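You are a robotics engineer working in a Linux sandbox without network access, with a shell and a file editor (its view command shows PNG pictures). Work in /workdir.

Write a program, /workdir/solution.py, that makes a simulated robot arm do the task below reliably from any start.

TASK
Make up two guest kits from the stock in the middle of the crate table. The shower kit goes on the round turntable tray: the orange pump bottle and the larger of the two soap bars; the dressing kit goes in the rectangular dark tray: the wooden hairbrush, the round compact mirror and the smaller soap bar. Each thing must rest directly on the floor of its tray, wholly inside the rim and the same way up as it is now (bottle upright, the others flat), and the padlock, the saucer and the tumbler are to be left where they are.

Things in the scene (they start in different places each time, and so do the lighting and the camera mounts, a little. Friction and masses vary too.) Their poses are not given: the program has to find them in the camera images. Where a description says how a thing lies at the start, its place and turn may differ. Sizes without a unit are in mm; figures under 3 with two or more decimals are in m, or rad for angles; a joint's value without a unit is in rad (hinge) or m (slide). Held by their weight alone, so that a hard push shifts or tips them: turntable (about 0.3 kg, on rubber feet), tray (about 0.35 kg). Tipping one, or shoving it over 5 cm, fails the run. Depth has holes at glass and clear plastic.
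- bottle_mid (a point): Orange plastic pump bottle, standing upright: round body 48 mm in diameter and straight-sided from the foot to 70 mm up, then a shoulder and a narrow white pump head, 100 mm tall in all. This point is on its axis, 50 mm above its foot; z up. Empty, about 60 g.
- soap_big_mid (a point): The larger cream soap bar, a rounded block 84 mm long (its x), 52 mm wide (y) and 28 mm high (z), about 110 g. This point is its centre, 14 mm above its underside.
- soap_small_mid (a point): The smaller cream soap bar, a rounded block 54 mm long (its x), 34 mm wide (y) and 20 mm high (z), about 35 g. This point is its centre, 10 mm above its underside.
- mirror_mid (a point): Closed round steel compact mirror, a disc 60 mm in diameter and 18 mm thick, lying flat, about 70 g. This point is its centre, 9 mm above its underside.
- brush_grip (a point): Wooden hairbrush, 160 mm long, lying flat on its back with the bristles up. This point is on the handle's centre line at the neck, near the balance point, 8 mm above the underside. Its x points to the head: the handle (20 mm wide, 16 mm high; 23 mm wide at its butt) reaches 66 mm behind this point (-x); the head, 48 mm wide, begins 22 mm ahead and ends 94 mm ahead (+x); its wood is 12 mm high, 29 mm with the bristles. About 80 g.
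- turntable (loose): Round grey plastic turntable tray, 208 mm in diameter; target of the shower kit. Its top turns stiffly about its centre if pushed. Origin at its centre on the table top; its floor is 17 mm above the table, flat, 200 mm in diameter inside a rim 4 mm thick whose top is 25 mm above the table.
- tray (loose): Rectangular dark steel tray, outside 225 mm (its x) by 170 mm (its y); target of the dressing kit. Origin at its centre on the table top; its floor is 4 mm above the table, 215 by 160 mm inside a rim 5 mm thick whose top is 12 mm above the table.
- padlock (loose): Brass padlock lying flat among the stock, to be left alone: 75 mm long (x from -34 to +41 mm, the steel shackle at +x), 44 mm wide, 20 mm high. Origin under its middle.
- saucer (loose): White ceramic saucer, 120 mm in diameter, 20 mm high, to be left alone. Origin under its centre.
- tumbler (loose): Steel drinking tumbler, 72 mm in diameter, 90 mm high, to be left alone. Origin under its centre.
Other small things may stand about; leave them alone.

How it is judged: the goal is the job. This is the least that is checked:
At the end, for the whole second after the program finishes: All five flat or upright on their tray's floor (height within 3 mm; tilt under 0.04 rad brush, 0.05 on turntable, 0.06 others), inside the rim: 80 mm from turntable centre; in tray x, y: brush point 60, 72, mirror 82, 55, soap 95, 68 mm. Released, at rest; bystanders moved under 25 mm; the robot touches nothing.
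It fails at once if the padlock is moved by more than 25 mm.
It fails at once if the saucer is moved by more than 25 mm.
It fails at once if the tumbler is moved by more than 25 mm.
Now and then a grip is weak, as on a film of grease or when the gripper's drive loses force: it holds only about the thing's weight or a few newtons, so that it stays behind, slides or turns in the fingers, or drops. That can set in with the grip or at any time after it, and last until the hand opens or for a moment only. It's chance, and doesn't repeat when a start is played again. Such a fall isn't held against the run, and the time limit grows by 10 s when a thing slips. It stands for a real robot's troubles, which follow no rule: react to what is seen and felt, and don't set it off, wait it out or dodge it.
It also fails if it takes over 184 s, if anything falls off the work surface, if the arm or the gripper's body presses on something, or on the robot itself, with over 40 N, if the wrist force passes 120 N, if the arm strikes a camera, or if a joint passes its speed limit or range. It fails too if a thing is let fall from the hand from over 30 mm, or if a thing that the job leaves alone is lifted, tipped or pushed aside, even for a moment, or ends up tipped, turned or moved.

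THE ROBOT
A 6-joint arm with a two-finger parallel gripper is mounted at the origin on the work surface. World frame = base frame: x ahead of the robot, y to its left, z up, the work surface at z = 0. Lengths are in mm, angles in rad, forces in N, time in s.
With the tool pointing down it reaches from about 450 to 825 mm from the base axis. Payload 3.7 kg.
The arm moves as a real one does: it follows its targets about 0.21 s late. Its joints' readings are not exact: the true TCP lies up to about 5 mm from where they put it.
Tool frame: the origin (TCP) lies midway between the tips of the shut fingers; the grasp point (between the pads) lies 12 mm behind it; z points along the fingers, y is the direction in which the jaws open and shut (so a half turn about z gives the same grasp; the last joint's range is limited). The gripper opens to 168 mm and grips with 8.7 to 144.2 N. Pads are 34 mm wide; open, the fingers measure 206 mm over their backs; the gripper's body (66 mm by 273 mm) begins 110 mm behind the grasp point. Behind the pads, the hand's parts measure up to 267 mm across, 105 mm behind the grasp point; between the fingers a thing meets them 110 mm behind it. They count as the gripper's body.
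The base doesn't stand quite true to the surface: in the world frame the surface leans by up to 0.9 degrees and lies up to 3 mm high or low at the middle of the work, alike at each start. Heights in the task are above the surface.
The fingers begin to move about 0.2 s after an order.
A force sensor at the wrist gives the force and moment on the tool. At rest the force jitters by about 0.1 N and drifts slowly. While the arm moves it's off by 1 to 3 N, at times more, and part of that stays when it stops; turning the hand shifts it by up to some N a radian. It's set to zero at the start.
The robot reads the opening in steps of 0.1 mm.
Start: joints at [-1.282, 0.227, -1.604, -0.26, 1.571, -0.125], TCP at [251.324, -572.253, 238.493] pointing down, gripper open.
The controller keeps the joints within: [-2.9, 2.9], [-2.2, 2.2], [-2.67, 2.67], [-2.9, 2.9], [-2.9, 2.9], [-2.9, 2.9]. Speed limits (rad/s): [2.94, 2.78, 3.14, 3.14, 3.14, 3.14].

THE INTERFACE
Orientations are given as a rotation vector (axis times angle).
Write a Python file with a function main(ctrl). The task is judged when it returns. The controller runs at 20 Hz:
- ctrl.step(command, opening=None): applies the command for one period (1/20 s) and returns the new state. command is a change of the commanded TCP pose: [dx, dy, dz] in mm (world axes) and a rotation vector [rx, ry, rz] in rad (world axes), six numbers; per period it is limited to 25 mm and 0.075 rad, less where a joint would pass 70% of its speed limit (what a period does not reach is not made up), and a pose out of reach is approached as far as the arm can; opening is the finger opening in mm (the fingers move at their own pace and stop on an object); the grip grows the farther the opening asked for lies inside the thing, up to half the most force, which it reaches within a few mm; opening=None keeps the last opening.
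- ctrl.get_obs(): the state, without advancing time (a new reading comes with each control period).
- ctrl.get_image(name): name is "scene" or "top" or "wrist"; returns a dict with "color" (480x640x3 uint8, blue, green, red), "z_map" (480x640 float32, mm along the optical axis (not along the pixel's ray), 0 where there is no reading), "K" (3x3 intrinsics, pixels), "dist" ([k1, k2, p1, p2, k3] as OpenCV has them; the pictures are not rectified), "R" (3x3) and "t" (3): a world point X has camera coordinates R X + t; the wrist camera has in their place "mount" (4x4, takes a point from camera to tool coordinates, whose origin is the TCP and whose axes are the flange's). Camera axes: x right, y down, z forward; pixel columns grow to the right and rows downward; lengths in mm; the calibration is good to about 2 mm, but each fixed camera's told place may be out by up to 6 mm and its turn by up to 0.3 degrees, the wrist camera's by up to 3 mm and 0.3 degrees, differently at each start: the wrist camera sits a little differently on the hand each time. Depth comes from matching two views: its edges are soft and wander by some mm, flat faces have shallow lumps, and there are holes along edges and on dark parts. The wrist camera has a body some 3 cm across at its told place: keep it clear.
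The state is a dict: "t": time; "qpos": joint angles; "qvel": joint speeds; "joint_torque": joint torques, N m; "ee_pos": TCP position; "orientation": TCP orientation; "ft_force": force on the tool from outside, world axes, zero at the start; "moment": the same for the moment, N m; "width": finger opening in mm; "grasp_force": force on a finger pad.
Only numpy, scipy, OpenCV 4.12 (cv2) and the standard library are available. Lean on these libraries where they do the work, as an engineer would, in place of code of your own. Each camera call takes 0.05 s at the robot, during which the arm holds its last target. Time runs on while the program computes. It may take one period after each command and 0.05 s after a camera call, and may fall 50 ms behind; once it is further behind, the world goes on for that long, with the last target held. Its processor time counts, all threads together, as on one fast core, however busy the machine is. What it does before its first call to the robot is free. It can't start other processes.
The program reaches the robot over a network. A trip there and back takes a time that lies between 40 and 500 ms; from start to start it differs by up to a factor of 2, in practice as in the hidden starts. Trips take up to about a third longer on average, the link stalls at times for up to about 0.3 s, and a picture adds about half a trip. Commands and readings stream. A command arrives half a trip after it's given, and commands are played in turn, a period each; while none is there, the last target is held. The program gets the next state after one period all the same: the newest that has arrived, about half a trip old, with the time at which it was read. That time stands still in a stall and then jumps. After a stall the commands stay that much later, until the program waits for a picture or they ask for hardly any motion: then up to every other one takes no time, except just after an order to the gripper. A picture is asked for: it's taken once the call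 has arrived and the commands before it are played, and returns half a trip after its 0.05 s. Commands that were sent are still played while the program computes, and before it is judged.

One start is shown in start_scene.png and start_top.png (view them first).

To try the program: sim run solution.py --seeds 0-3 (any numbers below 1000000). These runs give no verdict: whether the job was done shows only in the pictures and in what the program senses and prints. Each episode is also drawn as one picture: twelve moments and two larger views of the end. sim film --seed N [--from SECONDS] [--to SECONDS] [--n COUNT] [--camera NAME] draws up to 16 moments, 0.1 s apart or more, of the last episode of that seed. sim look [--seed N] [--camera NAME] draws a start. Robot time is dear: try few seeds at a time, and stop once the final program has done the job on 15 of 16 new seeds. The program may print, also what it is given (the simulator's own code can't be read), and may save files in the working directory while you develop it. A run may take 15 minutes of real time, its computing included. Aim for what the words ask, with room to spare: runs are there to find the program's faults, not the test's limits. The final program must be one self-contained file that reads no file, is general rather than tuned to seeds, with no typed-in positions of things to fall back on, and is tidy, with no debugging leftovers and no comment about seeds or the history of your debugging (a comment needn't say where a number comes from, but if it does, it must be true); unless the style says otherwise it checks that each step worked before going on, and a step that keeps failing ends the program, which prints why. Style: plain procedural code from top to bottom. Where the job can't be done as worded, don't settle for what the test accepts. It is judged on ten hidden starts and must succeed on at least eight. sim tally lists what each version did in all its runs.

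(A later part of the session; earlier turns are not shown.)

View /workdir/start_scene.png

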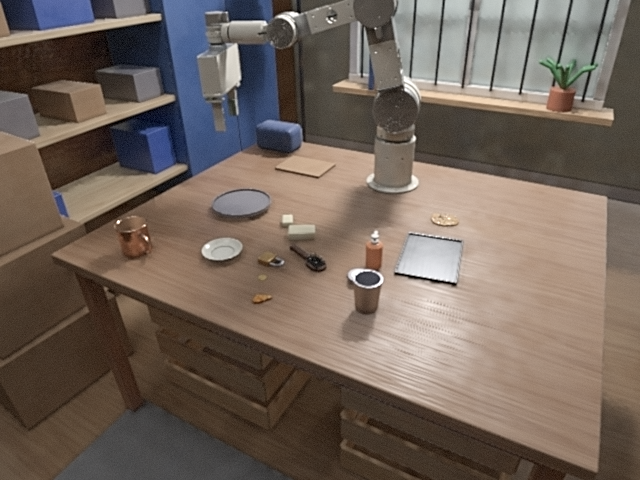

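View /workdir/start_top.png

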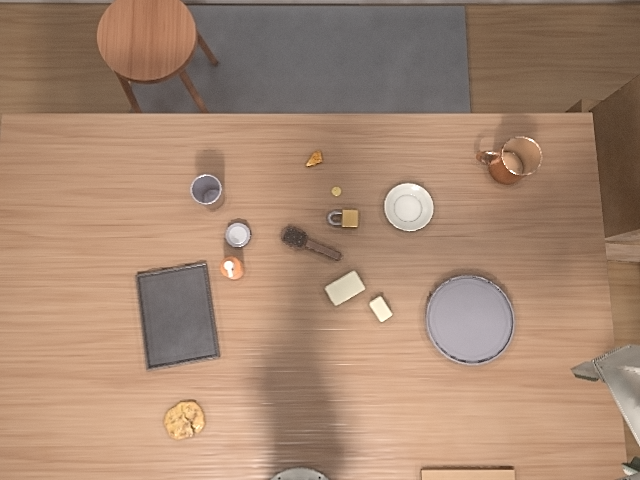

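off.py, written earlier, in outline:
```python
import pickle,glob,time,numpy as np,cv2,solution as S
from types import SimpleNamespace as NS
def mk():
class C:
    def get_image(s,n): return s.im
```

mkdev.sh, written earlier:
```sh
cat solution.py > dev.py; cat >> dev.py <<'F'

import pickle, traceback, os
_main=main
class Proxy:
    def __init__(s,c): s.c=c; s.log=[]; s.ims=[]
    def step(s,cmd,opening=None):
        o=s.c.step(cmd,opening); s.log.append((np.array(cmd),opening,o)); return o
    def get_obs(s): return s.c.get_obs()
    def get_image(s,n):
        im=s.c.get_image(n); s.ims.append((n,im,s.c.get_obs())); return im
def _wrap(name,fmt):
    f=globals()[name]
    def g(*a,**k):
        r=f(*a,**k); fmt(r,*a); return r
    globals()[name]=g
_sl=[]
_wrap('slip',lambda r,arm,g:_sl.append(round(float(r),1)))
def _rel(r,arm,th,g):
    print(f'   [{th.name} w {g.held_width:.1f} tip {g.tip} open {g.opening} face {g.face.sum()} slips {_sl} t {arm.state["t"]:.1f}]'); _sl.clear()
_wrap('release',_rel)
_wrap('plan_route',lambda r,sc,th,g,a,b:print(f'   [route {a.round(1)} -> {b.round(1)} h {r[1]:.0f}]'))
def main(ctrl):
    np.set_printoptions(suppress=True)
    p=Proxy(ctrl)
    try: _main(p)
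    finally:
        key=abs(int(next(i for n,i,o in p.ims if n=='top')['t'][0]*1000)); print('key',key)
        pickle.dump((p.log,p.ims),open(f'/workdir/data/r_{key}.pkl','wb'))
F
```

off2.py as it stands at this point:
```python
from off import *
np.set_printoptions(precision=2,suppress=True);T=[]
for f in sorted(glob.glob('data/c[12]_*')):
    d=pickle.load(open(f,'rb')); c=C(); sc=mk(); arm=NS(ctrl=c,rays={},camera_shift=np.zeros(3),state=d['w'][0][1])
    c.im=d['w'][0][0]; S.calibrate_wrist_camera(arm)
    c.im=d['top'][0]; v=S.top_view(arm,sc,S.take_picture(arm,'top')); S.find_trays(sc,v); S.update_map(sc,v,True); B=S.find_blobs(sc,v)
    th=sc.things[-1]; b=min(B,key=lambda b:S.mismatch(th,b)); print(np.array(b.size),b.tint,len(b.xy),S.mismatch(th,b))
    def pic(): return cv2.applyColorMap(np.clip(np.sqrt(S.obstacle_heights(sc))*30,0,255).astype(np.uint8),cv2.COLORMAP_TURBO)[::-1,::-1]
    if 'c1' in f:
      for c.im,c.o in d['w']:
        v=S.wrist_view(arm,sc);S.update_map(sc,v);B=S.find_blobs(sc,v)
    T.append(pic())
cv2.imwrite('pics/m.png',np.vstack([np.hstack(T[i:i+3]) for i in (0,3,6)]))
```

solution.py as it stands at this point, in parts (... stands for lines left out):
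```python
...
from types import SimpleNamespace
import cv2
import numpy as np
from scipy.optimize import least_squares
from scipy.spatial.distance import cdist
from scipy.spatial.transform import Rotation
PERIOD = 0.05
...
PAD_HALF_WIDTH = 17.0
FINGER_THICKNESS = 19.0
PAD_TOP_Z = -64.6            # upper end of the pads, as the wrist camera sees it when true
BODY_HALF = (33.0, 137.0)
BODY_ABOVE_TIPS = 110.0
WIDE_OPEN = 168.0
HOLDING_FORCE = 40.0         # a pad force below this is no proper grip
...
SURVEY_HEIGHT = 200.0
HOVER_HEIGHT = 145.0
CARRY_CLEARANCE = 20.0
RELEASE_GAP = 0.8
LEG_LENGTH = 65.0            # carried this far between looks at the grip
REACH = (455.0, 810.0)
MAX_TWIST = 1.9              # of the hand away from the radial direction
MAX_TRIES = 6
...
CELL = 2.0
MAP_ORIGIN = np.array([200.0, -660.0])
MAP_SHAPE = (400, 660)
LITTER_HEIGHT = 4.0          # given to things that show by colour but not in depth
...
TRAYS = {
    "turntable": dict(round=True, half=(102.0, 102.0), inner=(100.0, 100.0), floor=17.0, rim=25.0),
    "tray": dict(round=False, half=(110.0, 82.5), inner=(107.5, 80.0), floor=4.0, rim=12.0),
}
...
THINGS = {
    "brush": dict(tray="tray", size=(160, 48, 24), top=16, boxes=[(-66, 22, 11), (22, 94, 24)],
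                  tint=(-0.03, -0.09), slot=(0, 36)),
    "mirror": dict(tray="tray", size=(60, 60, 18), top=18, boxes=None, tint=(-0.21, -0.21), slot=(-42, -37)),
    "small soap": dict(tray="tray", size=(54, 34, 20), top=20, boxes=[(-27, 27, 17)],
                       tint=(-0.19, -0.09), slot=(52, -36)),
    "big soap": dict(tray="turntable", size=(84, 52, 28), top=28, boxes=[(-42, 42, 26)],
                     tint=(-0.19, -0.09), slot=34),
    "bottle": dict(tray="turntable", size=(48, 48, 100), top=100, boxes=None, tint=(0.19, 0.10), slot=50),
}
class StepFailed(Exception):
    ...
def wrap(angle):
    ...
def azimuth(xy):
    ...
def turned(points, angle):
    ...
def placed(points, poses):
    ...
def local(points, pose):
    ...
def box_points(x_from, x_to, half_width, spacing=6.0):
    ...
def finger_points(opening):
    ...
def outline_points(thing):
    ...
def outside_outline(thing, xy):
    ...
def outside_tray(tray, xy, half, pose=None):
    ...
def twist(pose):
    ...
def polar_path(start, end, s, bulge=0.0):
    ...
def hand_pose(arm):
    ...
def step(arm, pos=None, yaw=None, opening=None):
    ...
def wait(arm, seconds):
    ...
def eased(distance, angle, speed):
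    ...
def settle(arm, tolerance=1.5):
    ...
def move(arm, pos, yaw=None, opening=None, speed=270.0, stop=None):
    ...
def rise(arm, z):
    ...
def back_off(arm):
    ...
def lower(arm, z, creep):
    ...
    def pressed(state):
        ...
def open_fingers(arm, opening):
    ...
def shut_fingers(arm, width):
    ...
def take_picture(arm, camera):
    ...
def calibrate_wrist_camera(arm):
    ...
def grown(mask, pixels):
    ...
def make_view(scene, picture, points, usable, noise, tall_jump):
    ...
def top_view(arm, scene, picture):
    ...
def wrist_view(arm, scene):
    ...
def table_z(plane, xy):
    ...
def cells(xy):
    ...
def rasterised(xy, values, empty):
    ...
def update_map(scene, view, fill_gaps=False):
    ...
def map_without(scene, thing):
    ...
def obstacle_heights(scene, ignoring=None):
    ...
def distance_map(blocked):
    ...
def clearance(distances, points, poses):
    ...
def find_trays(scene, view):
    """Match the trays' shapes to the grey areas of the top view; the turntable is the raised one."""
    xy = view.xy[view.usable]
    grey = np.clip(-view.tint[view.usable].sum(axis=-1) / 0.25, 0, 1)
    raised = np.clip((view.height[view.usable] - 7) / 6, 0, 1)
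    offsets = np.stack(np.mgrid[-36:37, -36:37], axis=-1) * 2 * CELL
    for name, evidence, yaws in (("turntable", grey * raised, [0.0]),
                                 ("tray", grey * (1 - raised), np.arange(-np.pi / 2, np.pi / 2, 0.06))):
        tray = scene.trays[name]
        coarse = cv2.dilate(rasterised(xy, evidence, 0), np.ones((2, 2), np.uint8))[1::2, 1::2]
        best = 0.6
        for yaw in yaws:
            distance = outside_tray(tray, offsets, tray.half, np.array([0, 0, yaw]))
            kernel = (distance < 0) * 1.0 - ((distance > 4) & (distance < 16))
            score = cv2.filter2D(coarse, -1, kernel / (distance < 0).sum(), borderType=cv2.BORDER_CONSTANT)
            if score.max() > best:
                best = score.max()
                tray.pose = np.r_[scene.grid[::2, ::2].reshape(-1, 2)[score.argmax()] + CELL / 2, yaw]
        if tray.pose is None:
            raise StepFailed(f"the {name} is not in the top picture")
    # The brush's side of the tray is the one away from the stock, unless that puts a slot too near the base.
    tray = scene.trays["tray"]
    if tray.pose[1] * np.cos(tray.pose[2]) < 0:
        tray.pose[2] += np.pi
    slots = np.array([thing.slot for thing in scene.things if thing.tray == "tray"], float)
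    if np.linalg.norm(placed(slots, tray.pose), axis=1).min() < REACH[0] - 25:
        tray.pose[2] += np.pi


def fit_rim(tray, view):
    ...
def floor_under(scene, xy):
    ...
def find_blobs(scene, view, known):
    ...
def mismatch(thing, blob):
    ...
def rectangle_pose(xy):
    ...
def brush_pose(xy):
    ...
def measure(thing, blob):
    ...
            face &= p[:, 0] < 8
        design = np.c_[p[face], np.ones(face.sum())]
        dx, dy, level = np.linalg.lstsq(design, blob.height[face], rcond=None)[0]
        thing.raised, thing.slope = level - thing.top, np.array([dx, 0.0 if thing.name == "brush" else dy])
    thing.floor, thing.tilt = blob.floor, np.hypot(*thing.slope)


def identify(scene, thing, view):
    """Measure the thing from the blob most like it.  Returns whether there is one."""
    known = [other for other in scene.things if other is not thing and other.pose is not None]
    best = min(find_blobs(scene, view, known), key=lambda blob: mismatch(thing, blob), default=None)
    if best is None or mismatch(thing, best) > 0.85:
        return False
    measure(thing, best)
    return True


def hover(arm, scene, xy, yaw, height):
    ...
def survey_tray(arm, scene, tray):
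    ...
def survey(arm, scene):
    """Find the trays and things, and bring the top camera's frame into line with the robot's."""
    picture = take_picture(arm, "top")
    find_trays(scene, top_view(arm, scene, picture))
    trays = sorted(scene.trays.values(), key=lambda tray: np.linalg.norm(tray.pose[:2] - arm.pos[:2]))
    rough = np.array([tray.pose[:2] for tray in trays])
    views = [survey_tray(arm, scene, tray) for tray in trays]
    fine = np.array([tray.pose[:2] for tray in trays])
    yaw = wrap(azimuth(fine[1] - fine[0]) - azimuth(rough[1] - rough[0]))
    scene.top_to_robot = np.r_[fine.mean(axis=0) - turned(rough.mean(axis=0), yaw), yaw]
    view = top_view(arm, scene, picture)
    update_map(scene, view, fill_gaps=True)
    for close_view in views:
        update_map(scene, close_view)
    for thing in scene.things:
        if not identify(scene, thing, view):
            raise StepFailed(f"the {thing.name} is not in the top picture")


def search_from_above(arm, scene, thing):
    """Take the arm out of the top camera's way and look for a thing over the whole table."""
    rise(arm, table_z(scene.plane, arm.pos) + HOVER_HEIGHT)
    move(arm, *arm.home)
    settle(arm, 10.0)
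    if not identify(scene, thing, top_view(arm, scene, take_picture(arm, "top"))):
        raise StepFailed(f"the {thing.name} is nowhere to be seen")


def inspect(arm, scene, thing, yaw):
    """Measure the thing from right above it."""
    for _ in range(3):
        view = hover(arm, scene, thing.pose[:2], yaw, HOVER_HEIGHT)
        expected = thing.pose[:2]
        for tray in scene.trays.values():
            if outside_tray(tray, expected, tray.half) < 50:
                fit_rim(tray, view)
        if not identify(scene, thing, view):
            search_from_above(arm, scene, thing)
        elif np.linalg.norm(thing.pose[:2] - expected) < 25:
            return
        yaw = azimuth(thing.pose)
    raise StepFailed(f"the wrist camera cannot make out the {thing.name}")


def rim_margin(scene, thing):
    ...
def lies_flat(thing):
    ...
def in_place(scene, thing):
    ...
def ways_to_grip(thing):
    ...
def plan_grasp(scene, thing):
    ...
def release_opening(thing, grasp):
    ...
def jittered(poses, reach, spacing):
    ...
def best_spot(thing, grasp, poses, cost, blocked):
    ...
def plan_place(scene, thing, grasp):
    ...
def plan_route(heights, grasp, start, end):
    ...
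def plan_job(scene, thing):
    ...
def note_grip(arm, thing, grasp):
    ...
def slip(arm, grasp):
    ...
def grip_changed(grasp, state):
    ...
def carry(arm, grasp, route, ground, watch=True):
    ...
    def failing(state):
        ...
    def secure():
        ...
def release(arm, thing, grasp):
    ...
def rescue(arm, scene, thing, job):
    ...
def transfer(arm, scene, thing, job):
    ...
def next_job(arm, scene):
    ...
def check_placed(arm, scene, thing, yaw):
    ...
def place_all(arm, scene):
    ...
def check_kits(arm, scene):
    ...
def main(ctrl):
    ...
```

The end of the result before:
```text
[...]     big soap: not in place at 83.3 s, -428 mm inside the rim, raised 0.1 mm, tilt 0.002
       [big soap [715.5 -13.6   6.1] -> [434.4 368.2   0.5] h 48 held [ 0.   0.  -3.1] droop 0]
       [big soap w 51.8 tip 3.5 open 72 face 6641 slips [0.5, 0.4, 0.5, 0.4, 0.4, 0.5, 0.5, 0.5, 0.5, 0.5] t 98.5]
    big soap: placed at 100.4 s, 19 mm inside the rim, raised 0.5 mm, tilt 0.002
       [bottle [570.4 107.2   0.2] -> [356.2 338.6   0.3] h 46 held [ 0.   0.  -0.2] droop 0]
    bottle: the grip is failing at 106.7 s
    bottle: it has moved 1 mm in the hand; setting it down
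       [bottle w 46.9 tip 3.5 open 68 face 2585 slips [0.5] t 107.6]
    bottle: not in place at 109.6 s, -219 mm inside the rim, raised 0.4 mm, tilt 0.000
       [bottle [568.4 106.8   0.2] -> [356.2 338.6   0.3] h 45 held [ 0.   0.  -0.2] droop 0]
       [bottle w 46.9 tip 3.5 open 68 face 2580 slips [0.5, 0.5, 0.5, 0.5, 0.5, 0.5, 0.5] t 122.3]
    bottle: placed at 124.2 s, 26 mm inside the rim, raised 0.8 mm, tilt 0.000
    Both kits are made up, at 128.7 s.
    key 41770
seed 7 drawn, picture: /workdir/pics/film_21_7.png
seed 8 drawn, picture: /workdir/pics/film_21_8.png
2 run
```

```bash
cd /workdir; python3 - <<'E'
s=open('solution.py').read()
def R(a,b):
    global s
    assert s.count(a)==1,(a,s.count(a)); s=s.replace(a,b)
R("def identify(scene, thing, view):","def identify(scene, thing, view, tolerance=0.85):")
R("mismatch(thing, best) > 0.85","mismatch(thing, best) > tolerance")
R("""        if not identify(scene, thing, view):
            raise StepFailed(f"the {thing.name} is not in the top""","""        if not identify(scene, thing, view, tolerance=1.1):
            raise StepFailed(f"the {thing.name} is not in the top""")
R("""    if not identify(scene, thing, top_view(arm, scene, take_picture(arm, "top"))):""","""    if not identify(scene, thing, top_view(arm, scene, take_picture(arm, "top")), tolerance=1.1):""")
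open('solution.py','w').write(s)
E
sed -i 's/lambda r,sc,th,v:r or/lambda r,sc,th,v:r or/' mkdev.sh
cat > off3.py <<'E'
from off import *
src=open('solution.py').read().replace("        if tray.pose is None:\n            raise","        print(name,round(best,2),end=' ')\n        if tray.pose is None:\n            raise")
exec(src,S.__dict__)
for f in sorted(glob.glob('data/c[12]_*')):
    d=pickle.load(open(f,'rb')); c=C(); sc=mk(); arm=NS(ctrl=c,rays={})
    c.im=d['top'][1]; v=S.top_view(arm,sc,S.take_picture(arm,'top')); S.find_trays(sc,v); B=S.find_blobs(sc,v,[])
    print([np.sort([S.mismatch(th,b) for b in B])[:2].round(2).tolist() for th in sc.things])
E
python3 off3.py; awk 'length>120{print FILENAME": "FNR}' solution.py; python3 -m pyflakes solution.py; sed -n '520,900p' solution.py
```

```text
turntable 0.98 tray 0.87 [[0.32, 1.21], [0.13, 0.79], [0.24, 0.86], [0.14, 0.9], [0.38, 1.51]]
turntable 0.98 tray 0.9 [[0.32, 1.23], [0.12, 0.91], [0.21, 0.93], [0.14, 0.98], [0.34, 2.08]]
turntable 0.97 tray 0.91 [[0.43, 1.27], [0.18, 0.83], [0.18, 0.86], [0.17, 0.95], [0.47, 2.19]]
turntable 0.97 tray 0.91 [[0.34, 1.1], [0.22, 0.93], [0.24, 0.86], [0.1, 0.84], [0.27, 2.12]]
turntable 0.98 tray 0.92 [[0.31, 1.39], [0.15, 0.86], [0.24, 0.84], [0.17, 0.86], [0.39, 2.25]]
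turntable 0.97 tray 0.9 [[0.33, 1.2], [0.28, 0.74], [0.29, 0.83], [0.28, 0.89], [0.22, 2.33]]
turntable 0.99 tray 0.92 [[0.38, 1.18], [0.14, 0.81], [0.21, 0.89], [0.11, 0.89], [0.45, 2.11]]
turntable 0.99 tray 0.92 [[0.26, 1.2], [0.14, 0.88], [0.11, 0.86], [0.15, 0.92], [0.42, 2.16]]
turntable 0.98 tray 0.91 [[0.31, 1.22], [0.17, 1.0], [0.16, 0.82], [0.2, 0.89], [0.43, 2.23]]
    """Go above a spot with the fingers out of the way, and return the view from there."""
    z = table_z(scene.plane, xy) + height
    rise(arm, min(z, table_z(scene.plane, arm.pos) + HOVER_HEIGHT))
    xy = xy * np.clip(np.hypot(*xy), *REACH) / np.hypot(*xy)
    move(arm, np.r_[xy, z], yaw, WIDE_OPEN)
    settle(arm, 2.0)
    open_fingers(arm, WIDE_OPEN)
    view = wrist_view(arm, scene)
    scene.plane = view.plane
    update_map(scene, view)
    return view


def survey_tray(arm, scene, tray):
    # The hand hides what lies far behind it, so stand a little short of the centre.
    yaw = azimuth(tray.pose)
    view = hover(arm, scene, tray.pose[:2] - turned(np.array([40.0, 0.0]), yaw), yaw, SURVEY_HEIGHT)
    if not fit_rim(tray, view):
        raise StepFailed(f"the wrist camera does not see the rim of the {tray.name}")
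    tray.plane = view.plane
    return view


def survey(arm, scene):
    """Find the trays and things, and bring the top camera's frame into line with the robot's."""
    picture = take_picture(arm, "top")
    find_trays(scene, top_view(arm, scene, picture))
    trays = sorted(scene.trays.values(), key=lambda tray: np.linalg.norm(tray.pose[:2] - arm.pos[:2]))
    rough = np.array([tray.pose[:2] for tray in trays])
    views = [survey_tray(arm, scene, tray) for tray in trays]
    fine = np.array([tray.pose[:2] for tray in trays])
    yaw = wrap(azimuth(fine[1] - fine[0]) - azimuth(rough[1] - rough[0]))
    scene.top_to_robot = np.r_[fine.mean(axis=0) - turned(rough.mean(axis=0), yaw), yaw]
    view = top_view(arm, scene, picture)
    update_map(scene, view, fill_gaps=True)
    for close_view in views:
        update_map(scene, close_view)
    for thing in scene.things:
        if not identify(scene, thing, view, tolerance=1.1):
            raise StepFailed(f"the {thing.name} is not in the top picture")


def search_from_above(arm, scene, thing):
    """Take the arm out of the top camera's way and look for a thing over the whole table."""
    rise(arm, table_z(scene.plane, arm.pos) + HOVER_HEIGHT)
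    move(arm, *arm.home)
    settle(arm, 10.0)
    if not identify(scene, thing, top_view(arm, scene, take_picture(arm, "top")), tolerance=1.1):
        raise StepFailed(f"the {thing.name} is nowhere to be seen")


def inspect(arm, scene, thing, yaw):
    """Measure the thing from right above it."""
    for _ in range(3):
        view = hover(arm, scene, thing.pose[:2], yaw, HOVER_HEIGHT)
        expected = thing.pose[:2]
        for tray in scene.trays.values():
            if outside_tray(tray, expected, tray.half) < 50:
                fit_rim(tray, view)
        if not identify(scene, thing, view):
            search_from_above(arm, scene, thing)
        elif np.linalg.norm(thing.pose[:2] - expected) < 25:
            return
        yaw = azimuth(thing.pose)
    raise StepFailed(f"the wrist camera cannot make out the {thing.name}")


def rim_margin(scene, thing):
    tray = scene.trays[thing.tray]
    return -outside_tray(tray, placed(outline_points(thing), thing.pose), tray.inner).max()


def lies_flat(thing):
    return abs(thing.raised) < (6 if thing.name == "bottle" else 3) and thing.tilt < 0.05


def in_place(scene, thing):
    return lies_flat(thing) and rim_margin(scene, thing) > 3


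# ---------------------------------------------------------------- planning

def ways_to_grip(thing):
    """Each as the hand's turn from the thing, its shift along the thing, the width gripped and a penalty."""
    if not thing.boxes:
        return [(turn, 0, thing.size[1], 0) for turn in np.arange(0, 2 * np.pi, np.pi / 18)]
    shifts = (0, -15, -30) if thing.name == "brush" else np.array([0, -0.15, 0.15, -0.3, 0.3]) * thing.size[0]
    ways = [(turn, shift, 2 * thing.boxes[0][2], 0.4 * abs(shift)) for turn in (0, np.pi) for shift in shifts]
    if thing.name != "brush":
        ways += [(turn, 0, thing.size[0], 3) for turn in (-np.pi / 2, np.pi / 2)]
    return ways


def plan_grasp(scene, thing):
    """The grip from above with the most room for the fingers, or None if there is no room."""
    heights = obstacle_heights(scene, thing)
    raised, slope = (0.0, np.zeros(2)) if lies_flat(thing) else (thing.raised, thing.slope)
    body = box_points(-BODY_HALF[0], BODY_HALF[0], BODY_HALF[1], 10.0)
    best, best_score = None, -np.inf
    # `level` is the height of the finger tips above the table, `tip` above the thing's underside.
    for level in thing.floor + np.arange(3.5, min(raised + thing.top, 40), 3.0):
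        for_fingers = distance_map(heights > level - 2.4)
        for_body = distance_map(heights > level + BODY_ABOVE_TIPS)
        for turn, shift, width, penalty in ways_to_grip(thing):
            pose = np.r_[placed(np.array([[shift, 0.0]]), thing.pose)[0], thing.pose[2] + turn]
            tip = level - (thing.floor + raised + slope[0] * shift)
            if abs(twist(pose)) > MAX_TWIST or not -3 < tip < thing.top - 7 or clearance(for_body, body, pose) < 5:
                continue
            for gap in (10, 6):
                room = clearance(for_fingers, finger_points(width + 2 * gap), pose)
                score = min(room, 8) + 0.6 * gap - 0.6 * abs(tip - 3.5) - penalty - abs(twist(pose))
                if room > 2.5 and score > best_score:
                    best_score = score
                    best = SimpleNamespace(pose=pose, width=width, opening=width + 2 * gap, level=level, tip=tip,
                                           held=np.r_[turned(np.array([-shift, 0.0]), -turn), -turn])
    if best:
        # held: the thing's pose in the hand.  droop: how far a tilted thing may hang below its middle.
        best.outline = placed(outline_points(thing), best.held)
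        best.droop = np.hypot(*slope) * np.linalg.norm(best.outline, axis=1).max() + max(-best.tip, 0)
    return best


def release_opening(thing, grasp):
    return grasp.width + (20 if thing.name == "bottle" else 12)


def jittered(poses, reach, spacing):
    """Each pose shifted over a square grid, and how far each was shifted."""
    steps = np.arange(-reach, reach + 1, spacing)
    shifts = np.stack(np.meshgrid(steps, steps, [0]), axis=-1).reshape(-1, 3)
    return (np.array(poses)[:, None] + shifts).reshape(-1, 3), np.tile(np.linalg.norm(shifts, axis=1), len(poses))


def best_spot(thing, grasp, poses, cost, blocked):
    """Of these poses of the hand, the one with the best mix of room and cost; None if none has room."""
    allowed = abs(twist(poses)) <= MAX_TWIST
    poses, cost = poses[allowed], cost[allowed]
    distances = distance_map(blocked)
    room = np.minimum(clearance(distances, grasp.outline, poses),
                      clearance(distances, finger_points(release_opening(thing, grasp)), poses) + 3)
    radius = np.hypot(poses[:, 0], poses[:, 1])
    score = np.minimum(room, 16) - cost - 0.3 * abs(radius - radius.clip(*REACH))
    return poses[np.where(room > 5, score, -np.inf).argmax()] if (room > 5).any() else None


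def plan_place(scene, thing, grasp):
    """The hand's pose for setting the thing down in its tray, or None if there is no room."""
    tray = scene.trays[thing.tray]
    if tray.round:
        slots = [np.r_[tray.pose[:2] + turned(np.array([side * thing.slot, 0]), yaw), yaw]
                 for yaw in np.arange(0, 2 * np.pi, np.pi / 12) for side in (-1, 1)]
        poses, shift = jittered(slots, 6, 6)
    else:
        centre = placed(np.array([thing.slot], float), tray.pose)[0]
        middle = (grasp.outline.min(axis=0) + grasp.outline.max(axis=0)) / 2
        yaws = tray.pose[2] + np.arange(0, 2 * np.pi, np.pi if thing.name == "brush" else np.pi / 2)
        poses, shift = jittered([np.r_[centre - turned(middle, yaw), yaw] for yaw in yaws], 15, 3)
    blocked = (outside_tray(tray, scene.grid, tray.inner) > 0) | (map_without(scene, thing) > tray.rim + 3)
    cost = 0.3 * shift + abs(twist(poses)) + abs(twist(poses) - twist(grasp.pose))
    if tray.round:
        # Keep the side that faces the stock free for what comes next.
        cost += 0.1 * np.maximum(abs(tray.pose[1]) - abs(poses[:, 1]), 0)
    return best_spot(thing, grasp, poses, cost, blocked)


def plan_route(heights, grasp, start, end):
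    """Rows of x, y, yaw and the height of the thing's underside, along the lowest and freest of several ways."""
    heights = cv2.dilate(heights, cv2.getStructuringElement(cv2.MORPH_ELLIPSE, (15, 15)))
    footprint = np.vstack([grasp.outline, finger_points(grasp.width)])
    s = np.linspace(0, 1, int(np.linalg.norm(end[:2] - start[:2]) / 8) + 12)
    routes = []
    for bulge in np.arange(-150, 151, 25):
        poses = polar_path(start, end, s, bulge)
        xy = poses[:, :2]
        radius = np.linalg.norm(xy, axis=1)
        if bulge and (radius.min() < min(REACH[0], *radius[[0, -1]]) - 1 or radius.max() > REACH[1]):
            continue
        below = heights[cells(placed(footprint, poses))]
        # Climb to and come down from each obstacle on a gentle slope.
        height = (below.max(axis=1) - 0.4 * cdist(xy, xy)).max(axis=1)
        cost = height.max() + height.mean() + 4 * below.mean() + 0.06 * abs(bulge)
        routes.append((cost, np.c_[poses, height + CARRY_CLEARANCE + grasp.droop]))
    return min(routes, key=lambda route: route[0])[1]


def plan_job(scene, thing):
    """A grip and a route to the thing's place, or None if there is no room for either."""
    grasp = plan_grasp(scene, thing)
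    goal = plan_place(scene, thing, grasp) if grasp else None
    if goal is None:
        return None
    return SimpleNamespace(grasp=grasp, goal=goal,
                           route=plan_route(obstacle_heights(scene, thing), grasp, grasp.pose, goal))


# ---------------------------------------------------------------- handling

def note_grip(arm, thing, grasp):
    """Remember the finger opening and how the thing's upper face looks in the hand."""
    picture = take_picture(arm, "wrist")
    in_hand = SimpleNamespace(**{**vars(thing), "pose": grasp.held})
    height = grasp.tip - picture.points[..., 2]
    low, high = (68, 104) if thing.name == "bottle" else (thing.top - 6 - grasp.droop, thing.top + 4 + grasp.droop)
    face = picture.valid & (height > low) & (height < high)
    face[face] = outside_outline(in_hand, picture.points[face][:, :2] * [1, -1]) < -4
    face = ~grown(~face, 1)
    grasp.face, grasp.face_z, grasp.held_width = face, picture.points[face][:, 2], arm.state["width"]
    return face.sum() > 40


def slip(arm, grasp):
    """How far the thing has moved in the hand since it was gripped."""
    picture = take_picture(arm, "wrist")
    change = abs(picture.points[grasp.face][:, 2] - grasp.face_z)[picture.valid[grasp.face]]
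    return np.percentile(change, 80) if len(change) else np.inf


def grip_changed(grasp, state):
    return state["grasp_force"] < HOLDING_FORCE or abs(state["width"] - grasp.held_width) > 3


def carry(arm, grasp, route, ground, watch=True):
    """Lift and follow the route in short legs.  Returns False as soon as the grip is seen to fail.

    ground: the table's z at the start and at the end of the route.
    """
    def failing(state):
        return watch and grip_changed(grasp, state)

    def secure():
        return not watch or (slip(arm, grasp) < 3 and not failing(step(arm)))

    knots = np.linspace(0, 1, len(route))
    path = np.c_[route[:, :2], route[:, 3] + grasp.tip + np.interp(knots, [0, 1], ground), route[:, 2]]
    if not move(arm, path[0, :3], speed=100.0, stop=failing):
        return False
    settle(arm, 6.0)
    length = np.linalg.norm(np.diff(path[:, :3], axis=0), axis=1).sum()
    legs = int(length / LEG_LENGTH) + 1
    for leg in range(legs):
        if not secure():
            return False
        for s in eased(length / legs, np.ptp(path[:, 3]) / legs, 140.0):
            x, y, z, yaw = (np.interp((leg + s) / legs, knots, column) for column in path.T)
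            if failing(step(arm, np.array([x, y, z]), yaw)):
                return False
    settle(arm)
    return secure()


def release(arm, thing, grasp):
    open_fingers(arm, release_opening(thing, grasp))
    hand = hand_pose(arm)
    thing.pose = np.r_[placed(grasp.held[None, :2], hand)[0], hand[2] + grasp.held[2]]


def rescue(arm, scene, thing, job):
    """The grip has failed: if the thing is still in the hand, feel it down onto the nearest free spot."""
    grasp, tray = job.grasp, scene.trays[thing.tray]
    settle(arm, 4.0)
    if arm.state["width"] < grasp.held_width - 12:
        print(f"{thing.name}: it has left the hand")
        return
    sag = min(slip(arm, grasp), 40.0)
    print(f"{thing.name}: it has moved {sag:.0f} mm in the hand; setting it down")
    here = hand_pose(arm)
    ground, level = table_z(scene.plane, here), grasp.level
    if np.linalg.norm(here[:2] - grasp.pose[:2]) > 5:
        heights = obstacle_heights(scene)
        poses, shift = jittered([here], 160, 8)
        spot = best_spot(thing, grasp, poses, 0.5 * shift, heights > 0)
        if spot is None or np.linalg.norm(job.goal[:2] - here[:2]) < np.linalg.norm(spot[:2] - here[:2]) + 30:
            spot, level = job.goal, tray.floor + grasp.tip
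        else:
            level = grasp.tip
        plane = min((scene.plane, grasp.pose), (tray.plane, job.goal),
                    key=lambda seen: np.linalg.norm(seen[1][:2] - spot[:2]))[0]
        ground = table_z(plane, spot)
        if np.linalg.norm(spot[:2] - here[:2]) > 3:
            lift = np.clip(1.5 * sag - CARRY_CLEARANCE + 6, 0, 25)
            carry(arm, grasp, plan_route(heights, grasp, here, spot), [ground + lift] * 2, watch=False)
    lower(arm, ground + level + RELEASE_GAP, creep=8 + 1.5 * sag + grasp.droop)


def transfer(arm, scene, thing, job):
    """One try at taking the thing to its place.  It ends with the hand open and the outcome unchecked."""
    grasp, tray = job.grasp, scene.trays[thing.tray]
    ground = table_z(scene.plane, grasp.pose), table_z(tray.plane, job.goal)
    scene.heights = map_without(scene, thing)
    move(arm, np.r_[grasp.pose[:2], arm.pos[2]], grasp.pose[2], grasp.opening)
    open_fingers(arm, grasp.opening)
    settle(arm)
    if not lower(arm, ground[0] + grasp.level, creep=1.0 if lies_flat(thing) else 6.0):
        print(f"{thing.name}: the fingers touched something on the way down")
        return
    if not (shut_fingers(arm, grasp.width) and note_grip(arm, thing, grasp)):
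        print(f"{thing.name}: no proper grip ({arm.state['width']:.0f} mm, {arm.state['grasp_force']:.0f} N)")
        open_fingers(arm, grasp.opening)
        return
    if not carry(arm, grasp, job.route, ground):
        print(f"{thing.name}: the grip is failing at {arm.state['t']:.1f} s")
        rescue(arm, scene, thing, job)
    elif not lower(arm, ground[1] + tray.floor + grasp.tip + RELEASE_GAP, creep=4 + 1.5 * grasp.droop):
        print(f"{thing.name}: it met the floor early")
    release(arm, thing, grasp)


def next_job(arm, scene):
    """The next thing to place, measured from close by, and the plan for it.

    A thing waits its turn while the fingers cannot get at it or it would have to be carried high.
    """
    waiting = sorted((thing for thing in scene.things if not thing.done), key=lambda thing: -thing.tries)
    put_off = []
    for thing in waiting:
        job = plan_job(scene, thing)
        if job and (job.route[:, 3].max() < 80 or thing.tries):
            inspect(arm, scene, thing, job.grasp.pose[2])
            job = plan_job(scene, thing)
            if job:
                return thing, job
        put_off.append(thing)
    for thing in put_off:
        inspect(arm, scene, thing, azimuth(thing.pose))
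        job = plan_job(scene, thing)
        if job:
            return thing, job
    raise StepFailed("there is no room to grip or to set down the " + " or the ".join(thing.name for thing in waiting))


def check_placed(arm, scene, thing, yaw):
    inspect(arm, scene, thing, yaw)
    thing.done = in_place(scene, thing)
    print(f"{thing.name}: {'placed' if thing.done else 'not in place'} at {arm.state['t']:.1f} s, "
          f"{rim_margin(scene, thing):.0f} mm inside the rim, raised {thing.raised:.1f} mm, tilt {thing.tilt:.3f}")
    if thing.name == "bottle" and thing.raised < -20:
        raise StepFailed("the bottle has fallen over, and this program cannot stand it up")


def place_all(arm, scene):
    while not all(thing.done for thing in scene.things):
        thing, job = next_job(arm, scene)
        if thing.tries == MAX_TRIES:
            raise StepFailed(f"the {thing.name} is not in place after {MAX_TRIES} tries")
        thing.tries += 1
        transfer(arm, scene, thing, job)
        check_placed(arm, scene, thing, hand_pose(arm)[2])


def check_kits(arm, scene):
    """Look at both trays afresh.  Returns whether everything is in its place."""
    for tray in sorted(scene.trays.values(), key=lambda tray: np.linalg.norm(tray.pose[:2] - arm.pos[:2])):
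        view = survey_tray(arm, scene, tray)
        for thing in scene.things:
            if thing.tray == tray.name and not (identify(scene, thing, view) and in_place(scene, thing)):
                check_placed(arm, scene, thing, azimuth(thing.pose))
    return all(thing.done for thing in scene.things)


def main(ctrl):
    scene = SimpleNamespace(
        trays={name: SimpleNamespace(name=name, pose=None, plane=None, **spec) for name, spec in TRAYS.items()},
        things=[SimpleNamespace(name=name, pose=None, done=False, tries=0, **spec) for name, spec in THINGS.items()],
        grid=(MAP_ORIGIN + CELL * (np.stack(np.indices(MAP_SHAPE), axis=-1) + 0.5)).astype(np.float32),
        heights=np.zeros(MAP_SHAPE, np.float32), plane=np.zeros(3), top_to_robot=np.zeros(3))
    state = ctrl.get_obs()
    arm = SimpleNamespace(ctrl=ctrl, state=state, pos=state["ee_pos"], rot=Rotation.from_rotvec(state["orientation"]),
                          rays={}, camera_shift=np.zeros(3))
    try:
        calibrate_wrist_camera(arm)
        arm.home = arm.pos, hand_pose(arm)[2]
        # The first readings sag a little; once at rest after a move they equal the commanded pose.
        move(arm, arm.pos + [0, 0, 10])
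        wait(arm, 1.0)
        arm.pos, arm.rot = arm.state["ee_pos"], Rotation.from_rotvec(arm.state["orientation"])
        survey(arm, scene)
        place_all(arm, scene)
        while not check_kits(arm, scene):
            place_all(arm, scene)
        print(f"Both kits are made up, at {arm.state['t']:.1f} s.")
    except StepFailed as failure:
```

```bash
cd /workdir; sed -i 's/and thing.tilt < 0.05/and thing.tilt < 0.04/' solution.py; md5sum solution.py; sim run solution.py --seeds 100-103; sim run solution.py --seeds 104-107
cat > cmp.py <<'E'
import sys,cv2,glob,subprocess,os,numpy as np
T=[]
for s in sys.argv[1:]:
    subprocess.run(['sim','look','--seed',s,'--camera','top'],capture_output=True)
    a=cv2.resize(cv2.imread(f'pics/look_{s}.png'),(600,450))[80:430]
    f=cv2.imread(max(glob.glob(f'pics/film_*_{s}.png'),key=os.path.getmtime))[675:]
    T.append(np.hstack([a,f[80:430,600:],f[:350,:600]]))
cv2.imwrite(f'pics/cmp_{sys.argv[1]}.png',np.vstack(T))
E
python3 cmp.py 100 101 102 103; python3 cmp.py 104 105 106 107
```

View /workdir/pics/cmp_100.png

View /workdir/pics/cmp_104.png

```text
6880a38a97ebd2e863c9a4d62a5846b8  solution.py
seed 100: ran (113.63 s, 2.17 s of it while the program computed)
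  peaks (forces smoothed over 0.04 s; joint_speed as a share of its limit): {'wrist_N': 2.63, 'joint_speed': 0.39}
  printed:
    brush: placed at 22.9 s, 26 mm inside the rim, raised 1.0 mm, tilt 0.008
    mirror: placed at 42.3 s, 13 mm inside the rim, raised 0.1 mm, tilt 0.005
    small soap: placed at 58.8 s, 16 mm inside the rim, raised -0.0 mm, tilt 0.006
    big soap: the grip is failing at 66.3 s
    big soap: it has moved 0 mm in the hand; setting it down
    big soap: not in place at 69.1 s, -248 mm inside the rim, raised 0.0 mm, tilt 0.003
    big soap: placed at 83.5 s, 19 mm inside the rim, raised 0.3 mm, tilt 0.003
    bottle: the grip is failing at 89.9 s
    bottle: it has moved 1 mm in the hand; setting it down
    bottle: not in place at 92.8 s, -270 mm inside the rim, raised -0.2 mm, tilt 0.000
    bottle: placed at 107.9 s, 26 mm inside the rim, raised 0.2 mm, tilt 0.000
    Both kits are made up, at 112.2 s.
seed 101: ran (111.22 s, 1.93 s of it while the program computed)
  peaks (forces smoothed over 0.04 s; joint_speed as a share of its limit): {'wrist_N': 2.97, 'joint_speed': 0.39}
  printed:
    brush: placed at 25.0 s, 26 mm inside the rim, raised 1.2 mm, tilt 0.009
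    mirror: placed at 44.6 s, 14 mm inside the rim, raised 0.2 mm, tilt 0.005
    small soap: the grip is failing at 51.3 s
    small soap: it has moved 0 mm in the hand; setting it down
    small soap: not in place at 54.4 s, -94 mm inside the rim, raised -0.0 mm, tilt 0.009
    small soap: placed at 67.2 s, 16 mm inside the rim, raised -0.0 mm, tilt 0.010
    big soap: placed at 87.8 s, 20 mm inside the rim, raised 0.5 mm, tilt 0.003
    bottle: placed at 104.9 s, 24 mm inside the rim, raised 0.8 mm, tilt 0.000
    Both kits are made up, at 109.6 s.
seed 102: ran (112.52 s, 2.44 s of it while the program computed)
  peaks (forces smoothed over 0.04 s; joint_speed as a share of its limit): {'wrist_N': 2.67, 'joint_speed': 0.36}
  printed:
    mirror: placed at 21.7 s, 18 mm inside the rim, raised 0.2 mm, tilt 0.003
    small soap: placed at 38.6 s, 15 mm inside the rim, raised 0.1 mm, tilt 0.009
    big soap: the grip is failing at 46.1 s
    big soap: it has moved 0 mm in the hand; setting it down
    big soap: not in place at 48.9 s, -199 mm inside the rim, raised 0.1 mm, tilt 0.003
    big soap: placed at 62.6 s, 19 mm inside the rim, raised 0.4 mm, tilt 0.001
    bottle: the grip is failing at 69.6 s
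    bottle: it has moved 0 mm in the hand; setting it down
    bottle: not in place at 72.4 s, -244 mm inside the rim, raised 0.2 mm, tilt 0.000
    bottle: placed at 87.2 s, 26 mm inside the rim, raised 0.5 mm, tilt 0.000
    brush: placed at 106.2 s, 20 mm inside the rim, raised 1.2 mm, tilt 0.009
    Both kits are made up, at 111.0 s.
seed 103: ran (96.47 s, 1.66 s of it while the program computed)
  peaks (forces smoothed over 0.04 s; joint_speed as a share of its limit): {'wrist_N': 3.07, 'joint_speed': 0.39}
  printed:
    brush: placed at 24.1 s, 26 mm inside the rim, raised 1.0 mm, tilt 0.002
    mirror: placed at 38.6 s, 19 mm inside the rim, raised 0.2 mm, tilt 0.008
    small soap: placed at 55.8 s, 17 mm inside the rim, raised 0.1 mm, tilt 0.002
    big soap: placed at 74.9 s, 19 mm inside the rim, raised 0.6 mm, tilt 0.001
    bottle: placed at 90.0 s, 26 mm inside the rim, raised 0.7 mm, tilt 0.000
    Both kits are made up, at 94.9 s.
seed 100 drawn, picture: /workdir/pics/film_25_100.png
seed 101 drawn, picture: /workdir/pics/film_25_101.png
seed 102 drawn, picture: /workdir/pics/film_25_102.png
seed 103 drawn, picture: /workdir/pics/film_25_103.png
4 run
seed 104: ran (103.77 s, 2.09 s of it while the program computed)
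  peaks (forces smoothed over 0.04 s; joint_speed as a share of its limit): {'wrist_N': 2.7, 'joint_speed': 0.4}
  printed:
    mirror: placed at 24.6 s, 20 mm inside the rim, raised 0.1 mm, tilt 0.005
    small soap: placed at 40.8 s, 17 mm inside the rim, raised -0.0 mm, tilt 0.006
    big soap: placed at 60.7 s, 20 mm inside the rim, raised 0.4 mm, tilt 0.005
    bottle: placed at 79.5 s, 27 mm inside the rim, raised 0.5 mm, tilt 0.000
    brush: placed at 97.7 s, 17 mm inside the rim, raised 1.0 mm, tilt 0.008
    Both kits are made up, at 102.3 s.
seed 105: ran (116.37 s, 1.86 s of it while the program computed)
  peaks (forces smoothed over 0.04 s; joint_speed as a share of its limit): {'wrist_N': 3.48, 'joint_speed': 0.35}
  printed:
    brush: placed at 25.0 s, 26 mm inside the rim, raised 1.1 mm, tilt 0.000
    mirror: the grip is failing at 32.0 s
    mirror: it has moved 0 mm in the hand; setting it down
    mirror: not in place at 35.0 s, -423 mm inside the rim, raised 0.2 mm, tilt 0.003
    mirror: placed at 51.8 s, 13 mm inside the rim, raised 0.2 mm, tilt 0.004
    small soap: placed at 71.0 s, 15 mm inside the rim, raised 0.1 mm, tilt 0.007
    big soap: placed at 91.6 s, 19 mm inside the rim, raised 0.6 mm, tilt 0.002
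    bottle: placed at 110.4 s, 26 mm inside the rim, raised 0.8 mm, tilt 0.000
    Both kits are made up, at 114.8 s.
seed 106: ran (125.15 s, 2.71 s of it while the program computed)
  peaks (forces smoothed over 0.04 s; joint_speed as a share of its limit): {'wrist_N': 2.95, 'joint_speed': 0.39}
  printed:
    mirror: placed at 26.7 s, 19 mm inside the rim, raised 0.2 mm, tilt 0.003
    small soap: placed at 44.1 s, 18 mm inside the rim, raised 0.1 mm, tilt 0.003
    big soap: placed at 65.2 s, 19 mm inside the rim, raised 0.5 mm, tilt 0.003
    bottle: the grip is failing at 72.7 s
    bottle: it has moved 1 mm in the hand; setting it down
    bottle: not in place at 75.7 s, -305 mm inside the rim, raised 0.2 mm, tilt 0.000
    bottle: the grip is failing at 81.0 s
    bottle: it has moved 1 mm in the hand; setting it down
    bottle: not in place at 83.9 s, -306 mm inside the rim, raised 0.3 mm, tilt 0.000
    bottle: placed at 99.0 s, 25 mm inside the rim, raised 0.8 mm, tilt 0.000
    brush: placed at 119.0 s, 19 mm inside the rim, raised 1.1 mm, tilt 0.007
    Both kits are made up, at 123.6 s.
seed 107: ran (107.62 s, 2.1 s of it while the program computed)
  peaks (forces smoothed over 0.04 s; joint_speed as a share of its limit): {'wrist_N': 2.66, 'joint_speed': 0.37}
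  printed:
    mirror: placed at 23.7 s, 18 mm inside the rim, raised 0.2 mm, tilt 0.004
    small soap: the grip is failing at 30.7 s
    small soap: it has moved 0 mm in the hand; setting it down
    small soap: not in place at 33.7 s, -139 mm inside the rim, raised 0.0 mm, tilt 0.008
    small soap: placed at 47.6 s, 16 mm inside the rim, raised 0.1 mm, tilt 0.009
    big soap: placed at 65.5 s, 26 mm inside the rim, raised 0.4 mm, tilt 0.004
    bottle: placed at 81.5 s, 26 mm inside the rim, raised 0.7 mm, tilt 0.000
    brush: placed at 101.1 s, 16 mm inside the rim, raised 1.2 mm, tilt 0.010
    Both kits are made up, at 106.1 s.
seed 104 drawn, picture: /workdir/pics/film_29_104.png
seed 105 drawn, picture: /workdir/pics/film_29_105.png
seed 106 drawn, picture: /workdir/pics/film_29_106.png
seed 107 drawn, picture: /workdir/pics/film_29_107.png
4 run
[ WARN:0@0.697] global loadsave.cpp:275 findDecoder imread_('pics/look_100.png'): can't open/read file: check file path/integrity
Traceback (most recent call last):
  File "/workdir/cmp.py", line 5, in <module>
    a=cv2.resize(cv2.imread(f'pics/look_{s}.png'),(600,450))[80:430]
      ~~~~~~~~~~^^^^^^^^^^^^^^^^^^^^^^^^^^^^^^^^^^^^^^^^^^^^
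cv2.error: OpenCV(4.12.0) /io/opencv/modules/imgproc/src/resize.cpp:4208: error: (-215:Assertion failed) !ssize.empty() in function 'resize'

[ WARN:0@0.599] global loadsave.cpp:275 findDecoder imread_('pics/look_104.png'): can't open/read file: check file path/integrity
Traceback (most recent call last):
  File "/workdir/cmp.py", line 5, in <module>
    a=cv2.resize(cv2.imread(f'pics/look_{s}.png'),(600,450))[80:430]
      ~~~~~~~~~~^^^^^^^^^^^^^^^^^^^^^^^^^^^^^^^^^^^^^^^^^^^^
cv2.error: OpenCV(4.12.0) /io/opencv/modules/imgproc/src/resize.cpp:4208: error: (-215:Assertion failed) !ssize.empty() in function 'resize'
```

```text
The path /workdir/pics/cmp_100.png does not exist. Please provide a valid path.
```

```text
The path /workdir/pics/cmp_104.png does not exist. Please provide a valid path.
```

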